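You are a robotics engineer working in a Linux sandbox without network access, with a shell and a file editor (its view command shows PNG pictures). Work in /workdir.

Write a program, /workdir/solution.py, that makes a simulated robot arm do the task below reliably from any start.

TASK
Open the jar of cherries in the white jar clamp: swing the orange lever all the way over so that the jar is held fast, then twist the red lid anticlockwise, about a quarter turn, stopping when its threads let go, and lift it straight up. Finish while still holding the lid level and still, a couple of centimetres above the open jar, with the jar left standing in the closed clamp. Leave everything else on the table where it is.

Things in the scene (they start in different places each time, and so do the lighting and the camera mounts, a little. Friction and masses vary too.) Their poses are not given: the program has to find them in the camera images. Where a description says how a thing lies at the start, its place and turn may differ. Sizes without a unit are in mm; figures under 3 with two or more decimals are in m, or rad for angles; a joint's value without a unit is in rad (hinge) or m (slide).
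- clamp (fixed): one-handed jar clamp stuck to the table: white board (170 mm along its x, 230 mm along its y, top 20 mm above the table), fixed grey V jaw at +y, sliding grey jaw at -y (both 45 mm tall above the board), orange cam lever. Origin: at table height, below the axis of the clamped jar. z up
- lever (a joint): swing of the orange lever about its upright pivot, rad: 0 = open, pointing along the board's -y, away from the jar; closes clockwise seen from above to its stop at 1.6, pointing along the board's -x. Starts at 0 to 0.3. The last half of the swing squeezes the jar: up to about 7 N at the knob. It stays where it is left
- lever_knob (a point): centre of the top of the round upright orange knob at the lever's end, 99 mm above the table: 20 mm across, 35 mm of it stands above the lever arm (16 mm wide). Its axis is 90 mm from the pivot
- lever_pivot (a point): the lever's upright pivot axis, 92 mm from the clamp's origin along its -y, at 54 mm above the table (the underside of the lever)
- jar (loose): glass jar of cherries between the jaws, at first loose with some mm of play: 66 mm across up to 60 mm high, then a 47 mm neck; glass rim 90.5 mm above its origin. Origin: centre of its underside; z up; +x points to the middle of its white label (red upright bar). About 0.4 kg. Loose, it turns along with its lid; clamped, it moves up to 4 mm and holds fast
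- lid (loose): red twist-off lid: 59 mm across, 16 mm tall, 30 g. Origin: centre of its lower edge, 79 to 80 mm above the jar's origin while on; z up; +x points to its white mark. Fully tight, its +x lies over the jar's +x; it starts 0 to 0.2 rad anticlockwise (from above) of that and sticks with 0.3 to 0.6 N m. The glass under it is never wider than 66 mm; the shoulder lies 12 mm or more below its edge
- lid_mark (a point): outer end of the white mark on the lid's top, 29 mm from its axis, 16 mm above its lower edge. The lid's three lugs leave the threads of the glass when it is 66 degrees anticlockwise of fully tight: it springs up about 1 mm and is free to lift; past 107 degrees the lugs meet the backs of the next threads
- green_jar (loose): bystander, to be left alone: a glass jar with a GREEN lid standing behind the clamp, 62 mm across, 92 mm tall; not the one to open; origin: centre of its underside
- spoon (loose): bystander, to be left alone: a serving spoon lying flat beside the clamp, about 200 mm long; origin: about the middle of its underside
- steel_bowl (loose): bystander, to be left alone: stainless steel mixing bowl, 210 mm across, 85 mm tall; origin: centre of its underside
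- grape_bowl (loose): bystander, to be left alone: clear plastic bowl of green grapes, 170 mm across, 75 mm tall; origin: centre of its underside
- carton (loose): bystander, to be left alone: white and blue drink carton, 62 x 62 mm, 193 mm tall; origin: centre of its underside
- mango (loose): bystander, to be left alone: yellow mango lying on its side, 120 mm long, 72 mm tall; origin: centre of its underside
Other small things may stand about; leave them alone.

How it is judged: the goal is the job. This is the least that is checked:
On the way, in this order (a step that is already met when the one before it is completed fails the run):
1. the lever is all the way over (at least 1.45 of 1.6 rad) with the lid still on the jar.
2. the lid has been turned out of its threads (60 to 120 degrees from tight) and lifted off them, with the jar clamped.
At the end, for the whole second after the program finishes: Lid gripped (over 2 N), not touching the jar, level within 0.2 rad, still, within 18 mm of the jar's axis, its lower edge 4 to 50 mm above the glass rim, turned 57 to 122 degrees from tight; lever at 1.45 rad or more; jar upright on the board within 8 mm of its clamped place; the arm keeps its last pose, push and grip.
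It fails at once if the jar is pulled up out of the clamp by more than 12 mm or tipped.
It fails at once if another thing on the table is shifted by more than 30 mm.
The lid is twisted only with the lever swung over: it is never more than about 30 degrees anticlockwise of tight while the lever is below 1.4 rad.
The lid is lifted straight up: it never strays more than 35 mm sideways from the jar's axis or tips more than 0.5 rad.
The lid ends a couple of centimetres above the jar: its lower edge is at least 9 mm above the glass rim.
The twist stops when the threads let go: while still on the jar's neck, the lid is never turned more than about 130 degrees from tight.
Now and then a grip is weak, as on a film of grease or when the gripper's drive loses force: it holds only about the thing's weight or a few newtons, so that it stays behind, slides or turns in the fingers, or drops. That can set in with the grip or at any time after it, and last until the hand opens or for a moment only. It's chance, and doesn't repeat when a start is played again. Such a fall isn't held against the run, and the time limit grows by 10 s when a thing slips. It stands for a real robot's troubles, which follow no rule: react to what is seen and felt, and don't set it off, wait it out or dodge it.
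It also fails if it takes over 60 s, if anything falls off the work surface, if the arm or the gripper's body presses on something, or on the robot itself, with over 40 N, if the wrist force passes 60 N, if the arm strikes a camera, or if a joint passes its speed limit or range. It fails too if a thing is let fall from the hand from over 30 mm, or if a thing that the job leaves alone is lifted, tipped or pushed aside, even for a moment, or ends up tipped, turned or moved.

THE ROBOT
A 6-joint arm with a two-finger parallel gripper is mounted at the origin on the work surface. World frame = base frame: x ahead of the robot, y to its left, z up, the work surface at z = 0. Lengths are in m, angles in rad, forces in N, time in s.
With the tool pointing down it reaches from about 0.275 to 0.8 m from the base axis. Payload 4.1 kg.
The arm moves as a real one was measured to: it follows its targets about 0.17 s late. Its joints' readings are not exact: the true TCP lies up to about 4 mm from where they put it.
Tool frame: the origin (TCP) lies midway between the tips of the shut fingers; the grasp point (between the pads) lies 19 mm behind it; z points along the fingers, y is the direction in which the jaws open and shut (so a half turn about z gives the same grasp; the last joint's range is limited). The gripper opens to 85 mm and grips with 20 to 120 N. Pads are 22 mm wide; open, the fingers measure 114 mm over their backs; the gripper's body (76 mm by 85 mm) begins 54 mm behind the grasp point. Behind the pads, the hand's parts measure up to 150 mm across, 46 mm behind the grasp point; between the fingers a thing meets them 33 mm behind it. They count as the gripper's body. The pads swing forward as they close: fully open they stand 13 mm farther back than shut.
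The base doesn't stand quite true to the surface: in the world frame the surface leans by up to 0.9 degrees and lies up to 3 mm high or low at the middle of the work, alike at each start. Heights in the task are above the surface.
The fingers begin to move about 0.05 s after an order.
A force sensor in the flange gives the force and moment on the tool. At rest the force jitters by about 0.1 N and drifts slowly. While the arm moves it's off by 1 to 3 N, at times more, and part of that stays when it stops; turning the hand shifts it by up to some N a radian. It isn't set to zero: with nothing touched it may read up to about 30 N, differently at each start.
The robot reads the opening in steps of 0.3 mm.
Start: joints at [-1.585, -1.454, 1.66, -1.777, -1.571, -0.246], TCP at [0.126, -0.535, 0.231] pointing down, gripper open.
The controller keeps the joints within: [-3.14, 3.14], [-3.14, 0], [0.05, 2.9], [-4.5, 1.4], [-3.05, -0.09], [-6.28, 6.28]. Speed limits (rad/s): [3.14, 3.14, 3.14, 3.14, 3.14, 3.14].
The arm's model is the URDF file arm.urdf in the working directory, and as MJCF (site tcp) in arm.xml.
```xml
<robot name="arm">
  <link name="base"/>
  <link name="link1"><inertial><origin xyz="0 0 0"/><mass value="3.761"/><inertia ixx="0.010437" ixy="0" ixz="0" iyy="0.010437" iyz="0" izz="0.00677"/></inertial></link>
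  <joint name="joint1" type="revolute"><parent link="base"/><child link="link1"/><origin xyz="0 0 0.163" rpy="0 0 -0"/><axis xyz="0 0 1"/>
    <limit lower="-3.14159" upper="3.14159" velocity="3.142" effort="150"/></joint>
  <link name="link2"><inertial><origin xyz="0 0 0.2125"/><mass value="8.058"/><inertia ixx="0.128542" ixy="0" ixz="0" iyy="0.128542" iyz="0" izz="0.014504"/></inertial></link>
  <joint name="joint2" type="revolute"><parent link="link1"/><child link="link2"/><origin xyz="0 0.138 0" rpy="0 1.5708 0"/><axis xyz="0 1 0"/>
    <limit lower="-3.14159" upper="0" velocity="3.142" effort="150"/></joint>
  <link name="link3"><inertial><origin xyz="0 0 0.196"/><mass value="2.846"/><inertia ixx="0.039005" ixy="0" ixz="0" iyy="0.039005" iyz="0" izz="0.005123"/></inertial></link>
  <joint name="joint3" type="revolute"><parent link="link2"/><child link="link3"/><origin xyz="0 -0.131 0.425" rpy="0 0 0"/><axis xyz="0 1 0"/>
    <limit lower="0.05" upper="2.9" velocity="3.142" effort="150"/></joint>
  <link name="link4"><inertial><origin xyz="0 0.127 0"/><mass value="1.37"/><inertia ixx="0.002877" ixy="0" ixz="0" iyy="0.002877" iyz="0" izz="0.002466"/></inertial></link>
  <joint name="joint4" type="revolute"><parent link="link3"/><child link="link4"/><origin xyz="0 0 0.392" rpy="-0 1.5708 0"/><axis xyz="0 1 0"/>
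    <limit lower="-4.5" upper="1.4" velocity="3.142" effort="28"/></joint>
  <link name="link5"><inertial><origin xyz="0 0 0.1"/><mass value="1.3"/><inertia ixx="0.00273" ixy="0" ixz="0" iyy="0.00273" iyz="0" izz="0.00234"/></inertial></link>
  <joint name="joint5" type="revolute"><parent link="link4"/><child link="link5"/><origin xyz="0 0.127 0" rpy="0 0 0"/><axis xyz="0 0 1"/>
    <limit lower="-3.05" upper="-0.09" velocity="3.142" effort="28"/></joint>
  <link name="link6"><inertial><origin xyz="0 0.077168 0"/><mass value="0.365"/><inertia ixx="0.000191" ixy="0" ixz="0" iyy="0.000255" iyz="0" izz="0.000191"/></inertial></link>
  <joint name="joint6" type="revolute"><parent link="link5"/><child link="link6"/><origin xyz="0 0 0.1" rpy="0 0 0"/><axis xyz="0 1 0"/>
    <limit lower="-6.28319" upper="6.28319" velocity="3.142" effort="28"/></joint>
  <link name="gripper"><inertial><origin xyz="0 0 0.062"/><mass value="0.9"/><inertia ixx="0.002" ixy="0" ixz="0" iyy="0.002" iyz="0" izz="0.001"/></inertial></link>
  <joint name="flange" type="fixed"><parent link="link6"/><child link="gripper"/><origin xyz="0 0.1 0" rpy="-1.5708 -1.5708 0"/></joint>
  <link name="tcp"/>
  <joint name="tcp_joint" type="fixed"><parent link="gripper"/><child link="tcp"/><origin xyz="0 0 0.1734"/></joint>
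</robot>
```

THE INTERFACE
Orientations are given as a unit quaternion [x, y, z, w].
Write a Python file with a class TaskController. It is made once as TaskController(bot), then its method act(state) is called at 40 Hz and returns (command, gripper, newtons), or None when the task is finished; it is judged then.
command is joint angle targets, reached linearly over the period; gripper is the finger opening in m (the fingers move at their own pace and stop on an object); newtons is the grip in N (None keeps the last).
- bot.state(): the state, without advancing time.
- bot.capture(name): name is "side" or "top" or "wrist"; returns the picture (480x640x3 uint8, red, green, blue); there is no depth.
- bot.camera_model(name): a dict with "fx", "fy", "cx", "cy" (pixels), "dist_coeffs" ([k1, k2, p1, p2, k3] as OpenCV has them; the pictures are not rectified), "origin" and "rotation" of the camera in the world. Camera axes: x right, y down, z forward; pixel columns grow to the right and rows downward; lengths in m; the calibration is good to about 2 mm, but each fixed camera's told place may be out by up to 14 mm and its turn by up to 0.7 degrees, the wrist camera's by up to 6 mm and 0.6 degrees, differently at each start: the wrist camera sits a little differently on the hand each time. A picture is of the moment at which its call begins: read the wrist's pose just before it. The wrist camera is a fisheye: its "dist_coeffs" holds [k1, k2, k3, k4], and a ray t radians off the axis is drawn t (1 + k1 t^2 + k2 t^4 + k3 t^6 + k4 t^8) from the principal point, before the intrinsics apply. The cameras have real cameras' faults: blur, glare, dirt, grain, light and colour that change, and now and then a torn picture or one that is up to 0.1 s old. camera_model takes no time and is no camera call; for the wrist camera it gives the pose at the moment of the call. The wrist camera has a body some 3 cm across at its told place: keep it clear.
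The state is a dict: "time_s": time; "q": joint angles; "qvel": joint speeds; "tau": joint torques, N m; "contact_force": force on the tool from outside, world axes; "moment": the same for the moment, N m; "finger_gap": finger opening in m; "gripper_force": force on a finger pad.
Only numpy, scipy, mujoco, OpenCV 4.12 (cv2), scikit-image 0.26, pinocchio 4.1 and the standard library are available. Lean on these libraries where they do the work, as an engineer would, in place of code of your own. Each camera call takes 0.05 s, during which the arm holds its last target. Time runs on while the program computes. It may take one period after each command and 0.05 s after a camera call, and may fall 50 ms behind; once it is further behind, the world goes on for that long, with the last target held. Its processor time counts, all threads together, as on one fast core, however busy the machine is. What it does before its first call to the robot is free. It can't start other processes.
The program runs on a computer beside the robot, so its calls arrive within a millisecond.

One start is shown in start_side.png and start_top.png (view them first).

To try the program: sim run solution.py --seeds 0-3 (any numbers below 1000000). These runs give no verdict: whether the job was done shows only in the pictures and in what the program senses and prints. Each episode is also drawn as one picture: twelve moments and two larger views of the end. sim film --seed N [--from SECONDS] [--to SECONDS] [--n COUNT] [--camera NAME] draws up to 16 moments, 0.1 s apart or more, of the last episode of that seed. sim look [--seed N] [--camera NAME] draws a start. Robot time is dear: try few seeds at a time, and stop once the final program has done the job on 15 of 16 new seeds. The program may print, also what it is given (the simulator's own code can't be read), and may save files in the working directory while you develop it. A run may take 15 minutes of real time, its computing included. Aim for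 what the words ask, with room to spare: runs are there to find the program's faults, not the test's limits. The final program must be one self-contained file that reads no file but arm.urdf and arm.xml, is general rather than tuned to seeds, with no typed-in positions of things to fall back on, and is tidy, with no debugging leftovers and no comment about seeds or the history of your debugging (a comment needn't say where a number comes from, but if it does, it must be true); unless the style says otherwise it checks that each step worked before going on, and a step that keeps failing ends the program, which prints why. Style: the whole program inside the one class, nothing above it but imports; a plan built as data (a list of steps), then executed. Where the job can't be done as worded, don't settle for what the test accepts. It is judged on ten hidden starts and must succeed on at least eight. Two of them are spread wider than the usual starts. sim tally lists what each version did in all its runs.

```bash
cd /workdir; ls -la; cat arm.xml; sim --help; nproc
```

View /workdir/start_side.png

View /workdir/start_top.png

```text
total 688
drwxr-xr-x  3 agent agent   4096 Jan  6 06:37 .
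drwxr-xr-x 23 root  root    4096 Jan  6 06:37 ..
-rw-r--r--  1 agent agent   2853 Jan  1  1970 arm.urdf
-rw-r--r--  1 agent agent   1908 Jan  1  1970 arm.xml
drwxr-xr-x  2 agent agent   4096 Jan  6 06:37 pics
-rw-r--r--  1 agent agent 332925 Jan  1  1970 start_side.png
-rw-r--r--  1 agent agent 345244 Jan  1  1970 start_top.png
<mujoco model="arm">
  <compiler angle="radian" eulerseq="XYZ"/>
  <worldbody>
    <body name="link1" pos="0 0 0.163" euler="0 0 -0">
      <joint name="joint1" axis="0 0 1" range="-3.14159 3.14159" armature="2.92"/>
      <inertial pos="0 0 0" mass="3.761" fullinertia="0.010437 0.010437 0.00677 0 0 0"/>
      <body name="link2" pos="0 0.138 0" euler="0 1.5708 0">
        <joint name="joint2" axis="0 1 0" range="-3.14159 0" armature="2.92"/>
        <inertial pos="0 0 0.2125" mass="8.058" fullinertia="0.128542 0.128542 0.014504 0 0 0"/>
        <body name="link3" pos="0 -0.131 0.425" euler="0 0 0">
          <joint name="joint3" axis="0 1 0" range="0.05 2.9" armature="2.59"/>
          <inertial pos="0 0 0.196" mass="2.846" fullinertia="0.039005 0.039005 0.005123 0 0 0"/>
          <body name="link4" pos="0 0 0.392" euler="-0 1.5708 0">
            <joint name="joint4" axis="0 1 0" range="-4.5 1.4" armature="0.302"/>
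            <inertial pos="0 0.127 0" mass="1.37" fullinertia="0.002877 0.002877 0.002466 0 0 0"/>
            <body name="link5" pos="0 0.127 0" euler="0 0 0">
              <joint name="joint5" axis="0 0 1" range="-3.05 -0.09" armature="0.297"/>
              <inertial pos="0 0 0.1" mass="1.3" fullinertia="0.00273 0.00273 0.00234 0 0 0"/>
              <body name="link6" pos="0 0 0.1" euler="0 0 0">
                <joint name="joint6" axis="0 1 0" range="-6.28319 6.28319" armature="0.292"/>
                <inertial pos="0 0.077168 0" mass="0.365" fullinertia="0.000191 0.000255 0.000191 0 0 0"/>
                <body name="gripper" pos="0 0.1 0" euler="-1.5708 -1.5708 0">
                  <inertial pos="0 0 0.062" mass="0.9" diaginertia="0.002 0.002 0.001"/>
                  <site name="tcp" pos="0 0 0.1734"/>
                </body>
              </body>
            </body>
          </body>
        </body>
      </body>
    </body>
  </worldbody>
</mujoco>usage: sim [-h] {run,look,film,tally} ...

positional arguments:
  {run,look,film,tally}

options:
  -h, --help            show this help message and exit
4
```

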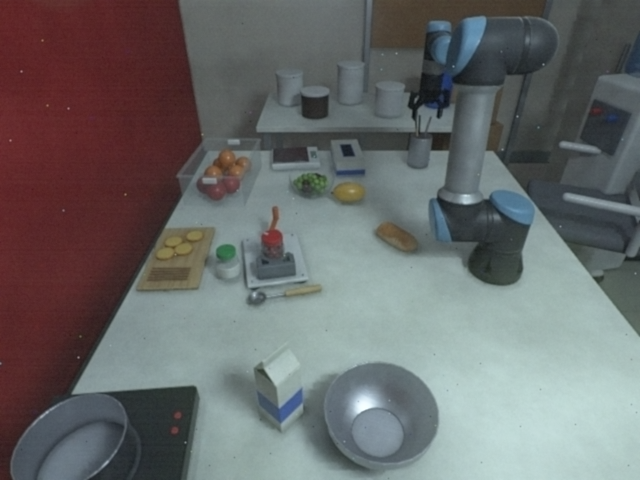

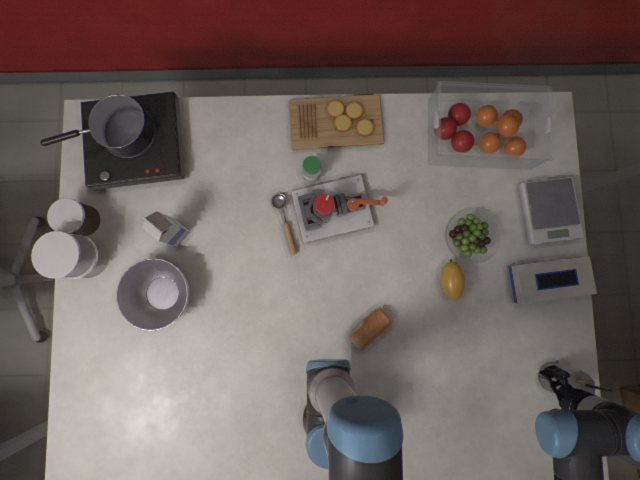

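```bash
cd /workdir; for c in run look film tally; do sim $c --help; done; ls pics; python3 -c "import cv2,mujoco,pinocchio;print(cv2.__version__,mujoco.__version__)"; python3 -c "import matplotlib; print('mpl')"
```

```bash
cd /workdir; for s in 1 2 3 4 5 6; do sim look --seed $s --camera top; done; sim look --seed 1 --camera wrist; ls pics
```

```text
usage: sim run [-h] [--seeds SEEDS] [--film] program

positional arguments:
  program

options:
  -h, --help     show this help message and exit
  --seeds SEEDS
  --film
usage: sim look [-h] [--seed SEED] [--camera CAMERA]

options:
  -h, --help       show this help message and exit
  --seed SEED
  --camera CAMERA
usage: sim film [-h] [--seed SEED] [--from START] [--to STOP] [--n N]
                [--camera CAMERA]

options:
  -h, --help       show this help message and exit
  --seed SEED
  --from START
  --to STOP
  --n N
  --camera CAMERA
usage: sim tally [-h] [program]

positional arguments:
  program

options:
  -h, --help  show this help message and exit
4.12.0 3.10.0
Traceback (most recent call last):
  File "<string>", line 1, in <module>
    import matplotlib; print('mpl')
    ^^^^^^^^^^^^^^^^^
ModuleNotFoundError: No module named 'matplotlib'
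```

```text
picture: /workdir/pics/look_1.png
picture: /workdir/pics/look_2.png
picture: /workdir/pics/look_3.png
picture: /workdir/pics/look_4.png
picture: /workdir/pics/look_5.png
picture: /workdir/pics/look_6.png
picture: /workdir/pics/look_7.png
look_1.png
look_2.png
look_3.png
look_4.png
look_5.png
look_6.png
look_7.png
```

```bash
cd /workdir; python3 -c "
import cv2,numpy as np
I=[cv2.imread(f'pics/look_{i}.png') for i in range(1,8)]
print([i.shape for i in I])
cv2.imwrite('m.png',np.vstack([np.hstack(I[:3]),np.hstack(I[3:6])]))"
```

View /workdir/m.png

View /workdir/pics/look_7.png

```text
[(480, 640, 3), (480, 640, 3), (480, 640, 3), (480, 640, 3), (480, 640, 3), (480, 640, 3), (480, 640, 3)]
```

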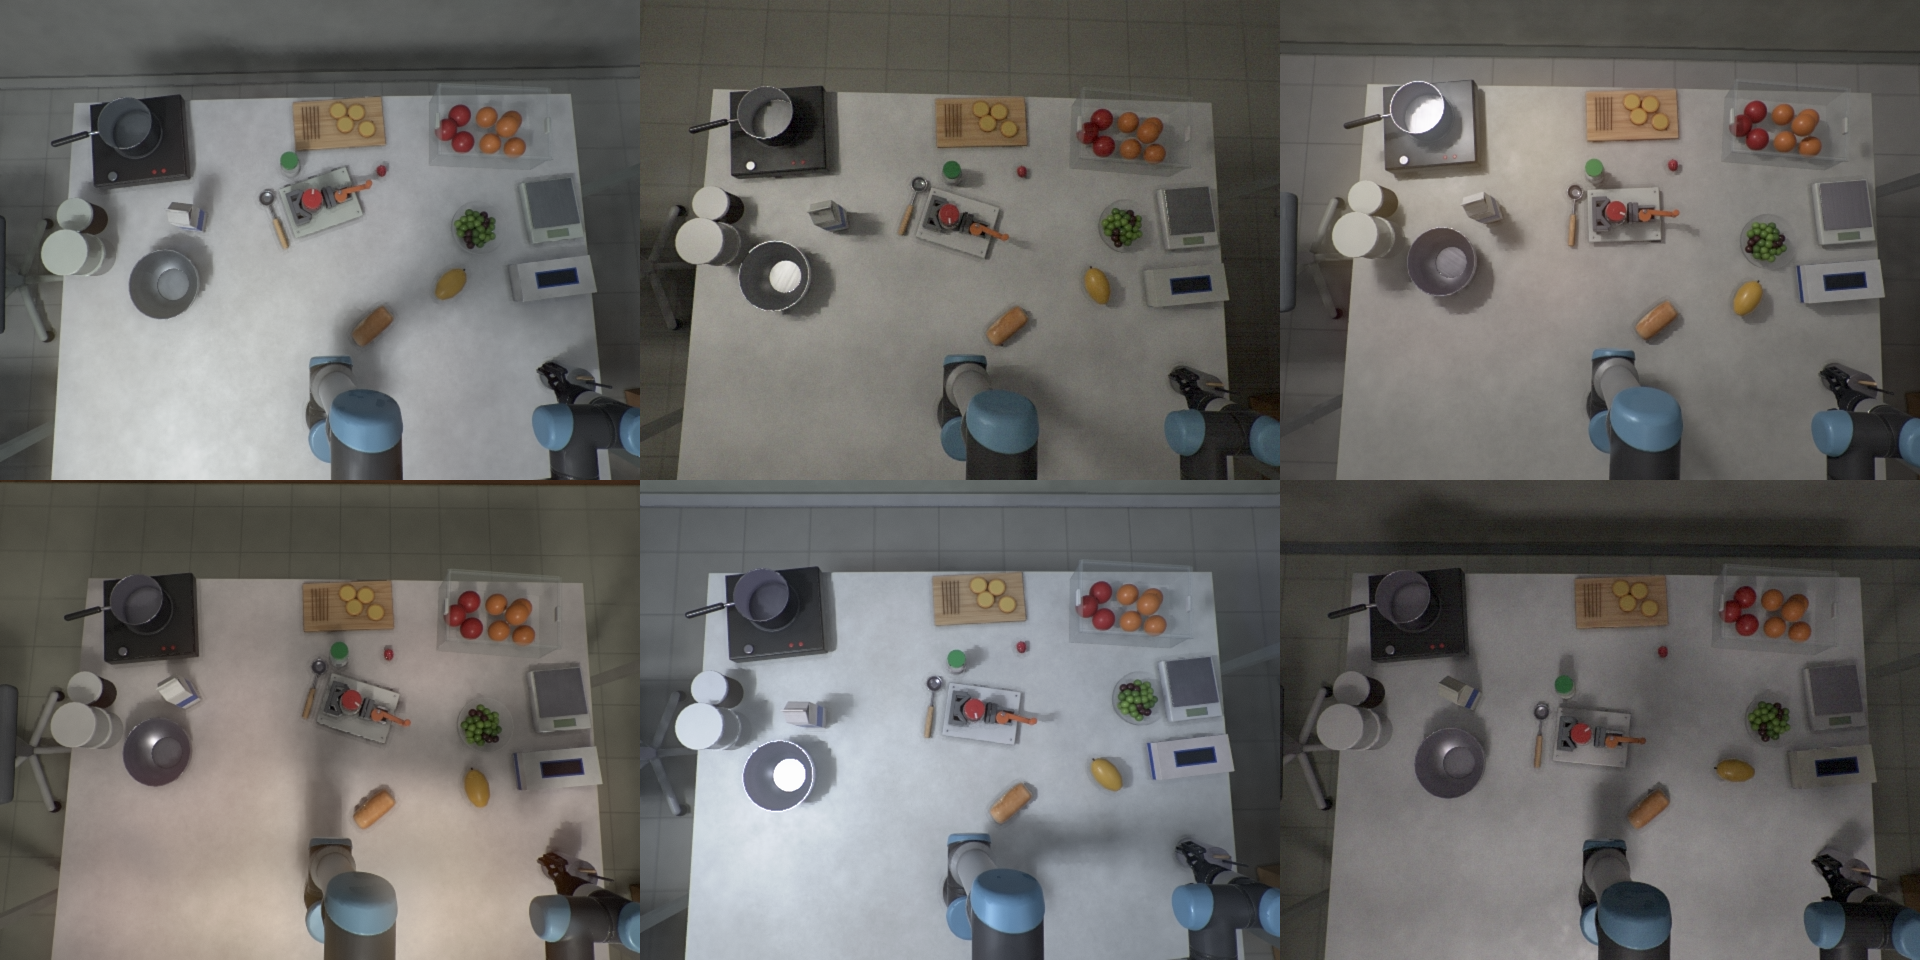

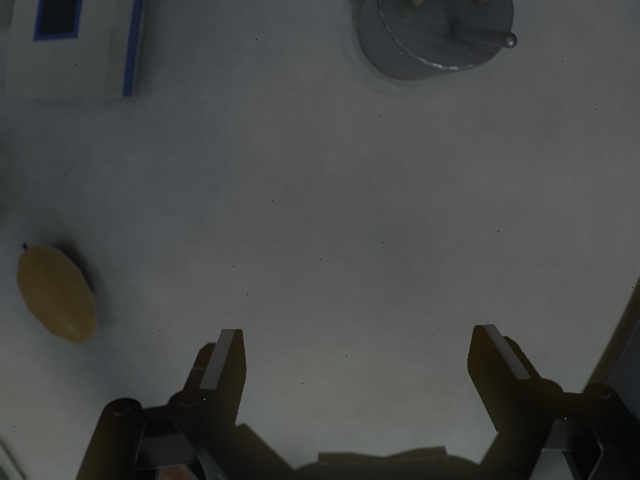

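```bash
cd /workdir; mkdir -p dev data; cat > dev/dump.py <<'E'
import numpy as np, pickle, time
class TaskController:
    def __init__(s,bot): s.bot=bot
    def act(s,st):
        np.set_printoptions(precision=4,suppress=True)
        print(st)
        d={}
        for n in ['top','side','wrist']:
            m=s.bot.camera_model(n); print(n,m); d[n]=(m,s.bot.capture(n))
        pickle.dump((st,d),open('data/dump_%d.pk'%(time.time()*1000),'wb'))
        return None
E
sim run dev/dump.py --seeds 1-2; ls data
```

```text
seed 1: ran (1.45 s)
  peaks (forces smoothed over 0.04 s; joint_speed as a share of its limit): {'wrist_N': 0.02, 'joint_speed': 0.0}
  printed:
    {'time_s': 0.0, 'q': array([-1.5851, -1.4535,  1.66  , -1.7773, -1.5708, -0.2461]), 'qvel': array([ 0.0001,  0.0004, -0.0005, -0.0002,  0.0015,  0.0002]), 'tau': array([  0.1922, -27.818 , -22.7204,  -2.5396,   0.025 ,   0.0115]), 'contact_force': array([ 0.5997, -4.5587, -1.9726]), 'moment': array([ 0.0149, -0.0015,  0.016 ]), 'gripper_force': 0.0, 'finger_gap': 0.085365}
    top {'fx': 392.41, 'fy': 391.91, 'cx': 322.59, 'cy': 239.52, 'dist_coeffs': array([-0.0541,  0.0611, -0.001 , -0.0001, -0.0206]), 'origin': array([0.389 , 0.0191, 1.2449]), 'rotation': array([-0.6987,  0.7132, -0.0362,  0.0432])}
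    side {'fx': 425.72, 'fy': 425.72, 'cx': 319.5, 'cy': 239.5, 'dist_coeffs': array([-0.05,  0.06,  0.  ,  0.  ,  0.  ]), 'origin': array([0.5068, 0.9479, 0.7687]), 'rotation': array([-0.0045,  0.8914, -0.4531,  0.0063])}
    wrist {'fx': 419.3, 'fy': 419.0, 'cx': 319.5, 'cy': 239.5, 'dist_coeffs': array([-0.012,  0.   ,  0.   ,  0.   ]), 'origin': array([ 0.1636, -0.615 ,  0.3742]), 'rotation': array([-0.1139,  0.9795,  0.1652, -0.0197])}
seed 2: ran (1.45 s)
  peaks (forces smoothed over 0.04 s; joint_speed as a share of its limit): {'wrist_N': 0.02, 'joint_speed': 0.0}
  printed:
    {'time_s': 0.0, 'q': array([-1.5851, -1.4535,  1.66  , -1.7773, -1.5708, -0.2461]), 'qvel': array([-0.    , -0.0001,  0.0008,  0.0001,  0.0011, -0.0012]), 'tau': array([  0.1896, -27.8289, -22.727 ,  -2.5416,   0.0125,  -0.0088]), 'contact_force': array([-0.1915, -1.5672, -6.6011]), 'moment': array([ 0.0262, -0.101 ,  0.0239]), 'gripper_force': 0.0, 'finger_gap': 0.085365}
    top {'fx': 392.41, 'fy': 391.91, 'cx': 322.59, 'cy': 239.52, 'dist_coeffs': array([-0.0541,  0.0611, -0.001 , -0.0001, -0.0206]), 'origin': array([0.4075, 0.0322, 1.259 ]), 'rotation': array([ 0.7111, -0.7008,  0.0466, -0.0319])}
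    side {'fx': 425.72, 'fy': 425.72, 'cx': 319.5, 'cy': 239.5, 'dist_coeffs': array([-0.05,  0.06,  0.  ,  0.  ,  0.  ]), 'origin': array([0.5055, 0.9567, 0.7919]), 'rotation': array([-0.0258,  0.8935, -0.4483,  0.0096])}
    wrist {'fx': 419.3, 'fy': 419.0, 'cx': 319.5, 'cy': 239.5, 'dist_coeffs': array([-0.012,  0.   ,  0.   ,  0.   ]), 'origin': array([ 0.1636, -0.615 ,  0.3742]), 'rotation': array([-0.1139,  0.9795,  0.1652, -0.0197])}
2 run
dump_1799217541931.pk
dump_1799217542050.pk
```

```bash
cd /workdir; cat > dev/a.py <<'E'
import numpy as np, pickle, glob, mujoco, cv2
from scipy.spatial.transform import Rotation as Rot
np.set_printoptions(precision=4,suppress=True)
st,d=pickle.load(open(sorted(glob.glob('data/dump*'))[0],'rb'))
m=mujoco.MjModel.from_xml_path('arm.xml');D=mujoco.MjData(m);D.qpos[:]=st['q'];mujoco.mj_kinematics(m,D)
p=D.site_xpos[0];R=D.site_xmat[0].reshape(3,3);print(p,R)
c=d['wrist'][0];print(R.T@(c['origin']-p),R.T@Rot.from_quat(c['rotation']).as_matrix())
c=d['top'][0]
for uv in [(312,199),(368,185)]:
  x=cv2.undistortPoints(np.array([[uv]],float),np.array([[c['fx'],0,c['cx']],[0,c['fy'],c['cy']],[0,0,1]]),c['dist_coeffs'])[0,0]
  r=Rot.from_quat(c['rotation']).apply([*x,1]);print(c['origin']+r*(0.115-c['origin'][2])/r[2])
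cv2.imwrite('m.png',np.hstack([cv2.resize(d['top'][1][140:260,250:410,::-1],None,fx=5,fy=5,interpolation=cv2.INTER_CUBIC),cv2.resize(d['side'][1][190:310,200:360,::-1],None,fx=5,fy=5,interpolation=cv2.INTER_CUBIC)]))
E
python3 dev/a.py
```

View /workdir/m.png

```text
[ 0.1264 -0.5353  0.2313] [[ 0.2297 -0.9733  0.    ]
 [-0.9733 -0.2297  0.    ]
 [-0.     -0.     -1.    ]]
[ 0.0861 -0.018  -0.1429] [[-0.     -0.9446 -0.3282]
 [ 1.     -0.0003  0.0008]
 [-0.0009 -0.3282  0.9446]]
[0.6371 0.0577 0.115 ]
[ 0.6755 -0.1079  0.115 ]
```

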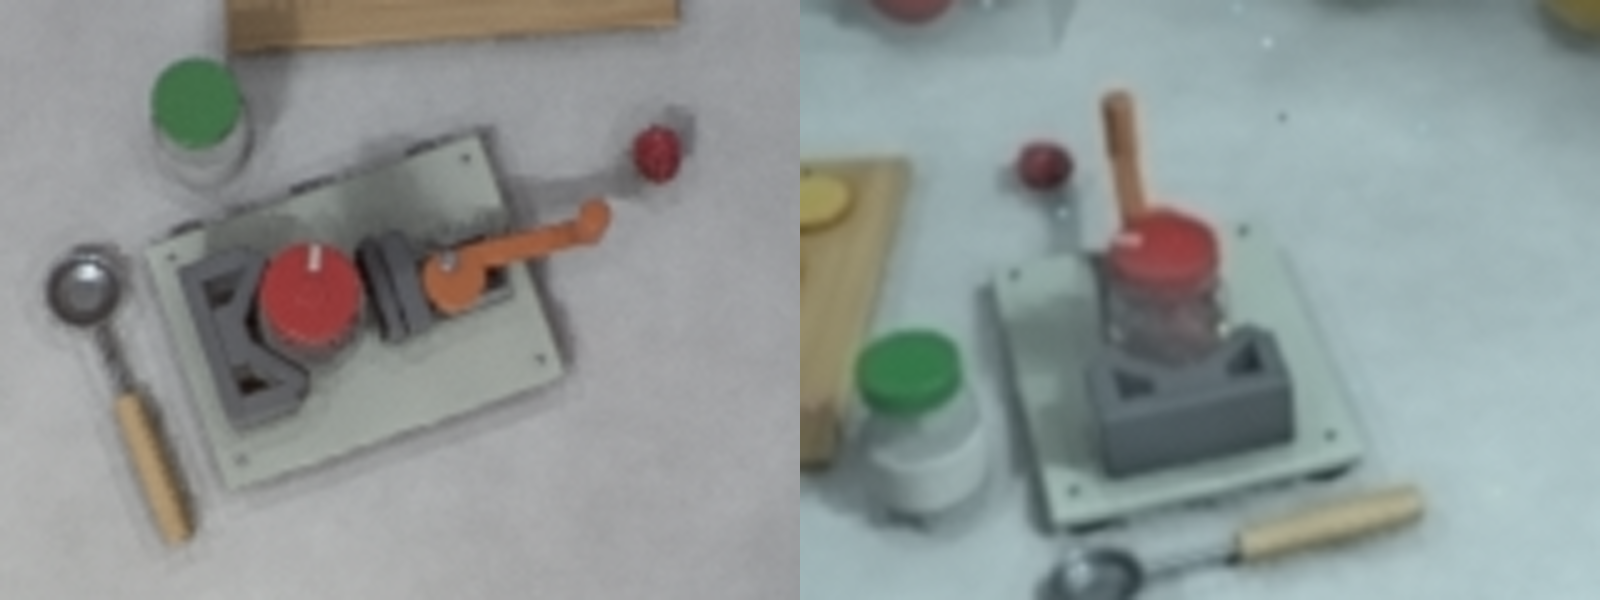

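```bash
cd /workdir; cat > dev/top.py <<'E'
import numpy as np, cv2, glob
for f in ['start_top.png']+[f'pics/look_{i}.png' for i in range(1,7)]:
    im=cv2.imread(f)[:,:,::-1].astype(np.float32)
    w=np.median(im[120:360,160:480].reshape(-1,3),0)
    n=im/w
    h=cv2.cvtColor(n,cv2.COLOR_RGB2HSV)
    hue=(h[...,0]+180)%360-180
    m=((h[...,1]>0.45)&(hue>-25)&(hue<32)&(h[...,2]>0.4)).astype(np.uint8)
    k,l,s,c=cv2.connectedComponentsWithStats(m)
    print(f,w)
    for i in range(1,k):
        if s[i,4]>40 and 250<c[i,0]<420: print('  ',c[i].round(),s[i,4],np.percentile(hue[l==i],[10,50,90]).round(),np.median(h[l==i],0)[1:].round(2))
E
python3 dev/top.py
cat > dev/ex1.py <<'E'
import numpy as np, pickle, time, mujoco, cv2
from scipy.spatial.transform import Rotation as Rot
class TaskController:
    def __init__(s,bot):
        s.bot=bot; s.m=mujoco.MjModel.from_xml_path('arm.xml'); s.d=mujoco.MjData(s.m); s.g=s.run(); s.log=[]; s.pics=[]
    def fk(s,q):
        s.d.qpos[:]=q; mujoco.mj_kinematics(s.m,s.d); mujoco.mj_comPos(s.m,s.d); return s.d.site_xpos[0].copy(), s.d.site_xmat[0].reshape(3,3).copy()
    def ik(s,p,yaw,q):
        c,n=np.cos(yaw),np.sin(yaw); R=np.array([[c,n,0],[n,-c,0],[0,0,-1]]); q=q.copy(); J=np.zeros((6,6))
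        for i in range(10):
            p0,R0=s.fk(q); e=np.r_[p-p0,Rot.from_matrix(R@R0.T).as_rotvec()]
            if abs(e).max()<1e-6: break
            mujoco.mj_jacSite(s.m,s.d,J[:3],J[3:],0); q+=np.linalg.solve(J,e)
        return q
    def move(s,p,yaw,T):
        p0,y0=s.p,s.yaw; n=int(T*40)
        for i in range(1,n+1):
            u=i/n;u=u**3*(10-15*u+6*u*u)
            s.p=p0+(np.array(p)-p0)*u; s.yaw=y0+(yaw-y0)*u; s.q=s.ik(s.p,s.yaw,s.q); yield
        for i in range(14): yield
    def snap(s,n):
        st=s.bot.state(); m=s.bot.camera_model(n); im=s.bot.capture(n); s.pics.append((n,st,m,im)); return m,im
    def run(s):
        s.q=s.st['q'].copy(); s.p,R=s.fk(s.q); s.yaw=np.arctan2(R[1,0],R[0,0])
        c,im=s.snap('top'); s.snap('side')
        im=im.astype(np.float32); h=cv2.cvtColor(im/np.median(im[120:360,160:480].reshape(-1,3),0),cv2.COLOR_RGB2HSV)
        hue=(h[...,0]+180)%360-180
        k,l,st,ce=cv2.connectedComponentsWithStats(((h[...,1]>0.45)&(abs(hue)<9)&(h[...,2]>0.4)).astype(np.uint8))
        i=max([i for i in range(1,k) if 250<ce[i,0]<400 and 150<ce[i,1]<300],key=lambda i:st[i,4])
        x=cv2.undistortPoints(np.array([[ce[i]]]),np.array([[c['fx'],0,c['cx']],[0,c['fy'],c['cy']],[0,0,1]]),c['dist_coeffs'])[0,0]
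        r=Rot.from_quat(c['rotation']).apply([*x,1]);L=c['origin']+r*(0.115-c['origin'][2])/r[2]; print(L)
        mid=L+[0,-0.08,0]
        yield from s.move(s.p+[0,0,0.08],s.yaw,0.6)
        for j,yaw in enumerate([-np.pi/2,0,np.pi/2]):
            yield from s.move([mid[0]-0.02*np.cos(yaw),mid[1]-0.02*np.sin(yaw),0.25],yaw,2.2 if j==0 else 1.3); s.snap('wrist'); s.snap('wrist')
        yield from s.move([L[0],L[1],0.15],0,1.5); s.snap('wrist')
        pickle.dump((s.pics,s.log),open('data/ex1_%d.pk'%(time.time()*1000),'wb'))
    def act(s,st):
        s.st=st
        try: next(s.g)
        except StopIteration: return None
        s.log.append((st,s.q.copy()))
        return s.q,0.085,None
E
sim run dev/ex1.py --seeds 2,6 || sim run dev/ex1.py --seeds 5-6
```

```text
start_top.png [144. 138. 133.]
   [294.  31.] 38884 [-1. -0.  2.] [0.64 0.6 ]
   [324. 204.] 289 [-2. -1. -1.] [0.61 0.92]
   [363. 203.] 217 [14. 16. 17.] [0.56 0.92]
   [371. 328.] 594 [25. 26. 27.] [0.5  0.71]
pics/look_1.png [151. 153. 155.]
   [381. 171.] 55 [-6. -4. -2.] [0.56 0.7 ]
   [350. 191.] 226 [17. 19. 20.] [0.56 0.99]
   [312. 198.] 292 [-0.  0.  1.] [0.61 0.98]
   [373. 325.] 553 [27. 28. 28.] [0.5  0.62]
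pics/look_2.png [127. 124. 118.]
   [314. 122.] 108 [28. 30. 31.] [0.49 0.69]
   [382. 171.] 61 [-7. -3. -1.] [0.55 0.73]
   [309. 213.] 265 [-1.  1.  2.] [0.59 0.87]
   [345. 231.] 253 [20. 21. 22.] [0.58 0.95]
   [368. 325.] 634 [26. 28. 30.] [0.51 0.94]
pics/look_3.png [143. 136. 132.]
   [368. 116.] 126 [26. 28. 31.] [0.54 0.83]
   [382. 127.] 45 [27. 30. 32.] [0.55 0.83]
   [393. 165.] 62 [-7. -4. -1.] [0.55 0.78]
   [335. 211.] 261 [0. 1. 2.] [0.57 0.97]
   [375. 214.] 231 [18. 20. 21.] [0.56 1.01]
   [379. 320.] 446 [27. 28. 29.] [0.49 0.9 ]
pics/look_4.png [140. 130. 125.]
   [348.   1.] 657 [27. 28. 29.] [0.51 0.45]
   [388. 174.] 55 [-7. -5. -2.] [0.54 0.76]
   [350. 219.] 255 [0. 0. 1.] [0.58 0.81]
   [387. 237.] 184 [17. 19. 19.] [0.51 0.95]
   [375. 327.] 541 [28. 30. 31.] [0.5  1.14]
pics/look_5.png [163. 169. 176.]
   [381. 167.] 53 [-9. -7. -6.] [0.53 0.74]
   [334. 228.] 264 [-2. -1. -1.] [0.59 0.88]
   [373. 238.] 214 [15. 16. 17.] [0.56 0.94]
   [371. 322.] 524 [26. 27. 28.] [0.48 0.92]
pics/look_6.png [105. 101. 100.]
   [361. 119.] 63 [27. 29. 31.] [0.53 0.73]
   [383. 171.] 64 [-9. -5. -3.] [0.59 0.68]
   [300. 253.] 295 [-2.  0.  1.] [0.62 1.06]
   [342. 260.] 221 [19. 22. 23.] [0.56 0.94]
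   [369. 328.] 597 [26. 28. 29.] [0.51 1.03]
seed 2: ran (10.4 s)
  peaks (forces smoothed over 0.04 s; joint_speed as a share of its limit): {'wrist_N': 1.15, 'joint_speed': 0.7}
  printed:
    [0.6129381  0.05114658 0.115     ]
seed 6: ran (10.4 s)
  peaks (forces smoothed over 0.04 s; joint_speed as a share of its limit): {'wrist_N': 1.15, 'joint_speed': 0.71}
  printed:
    [0.48811998 0.06586696 0.115     ]
seed 2 drawn, picture: /workdir/pics/film_4_2.png
seed 6 drawn, picture: /workdir/pics/film_4_6.png
2 run
```

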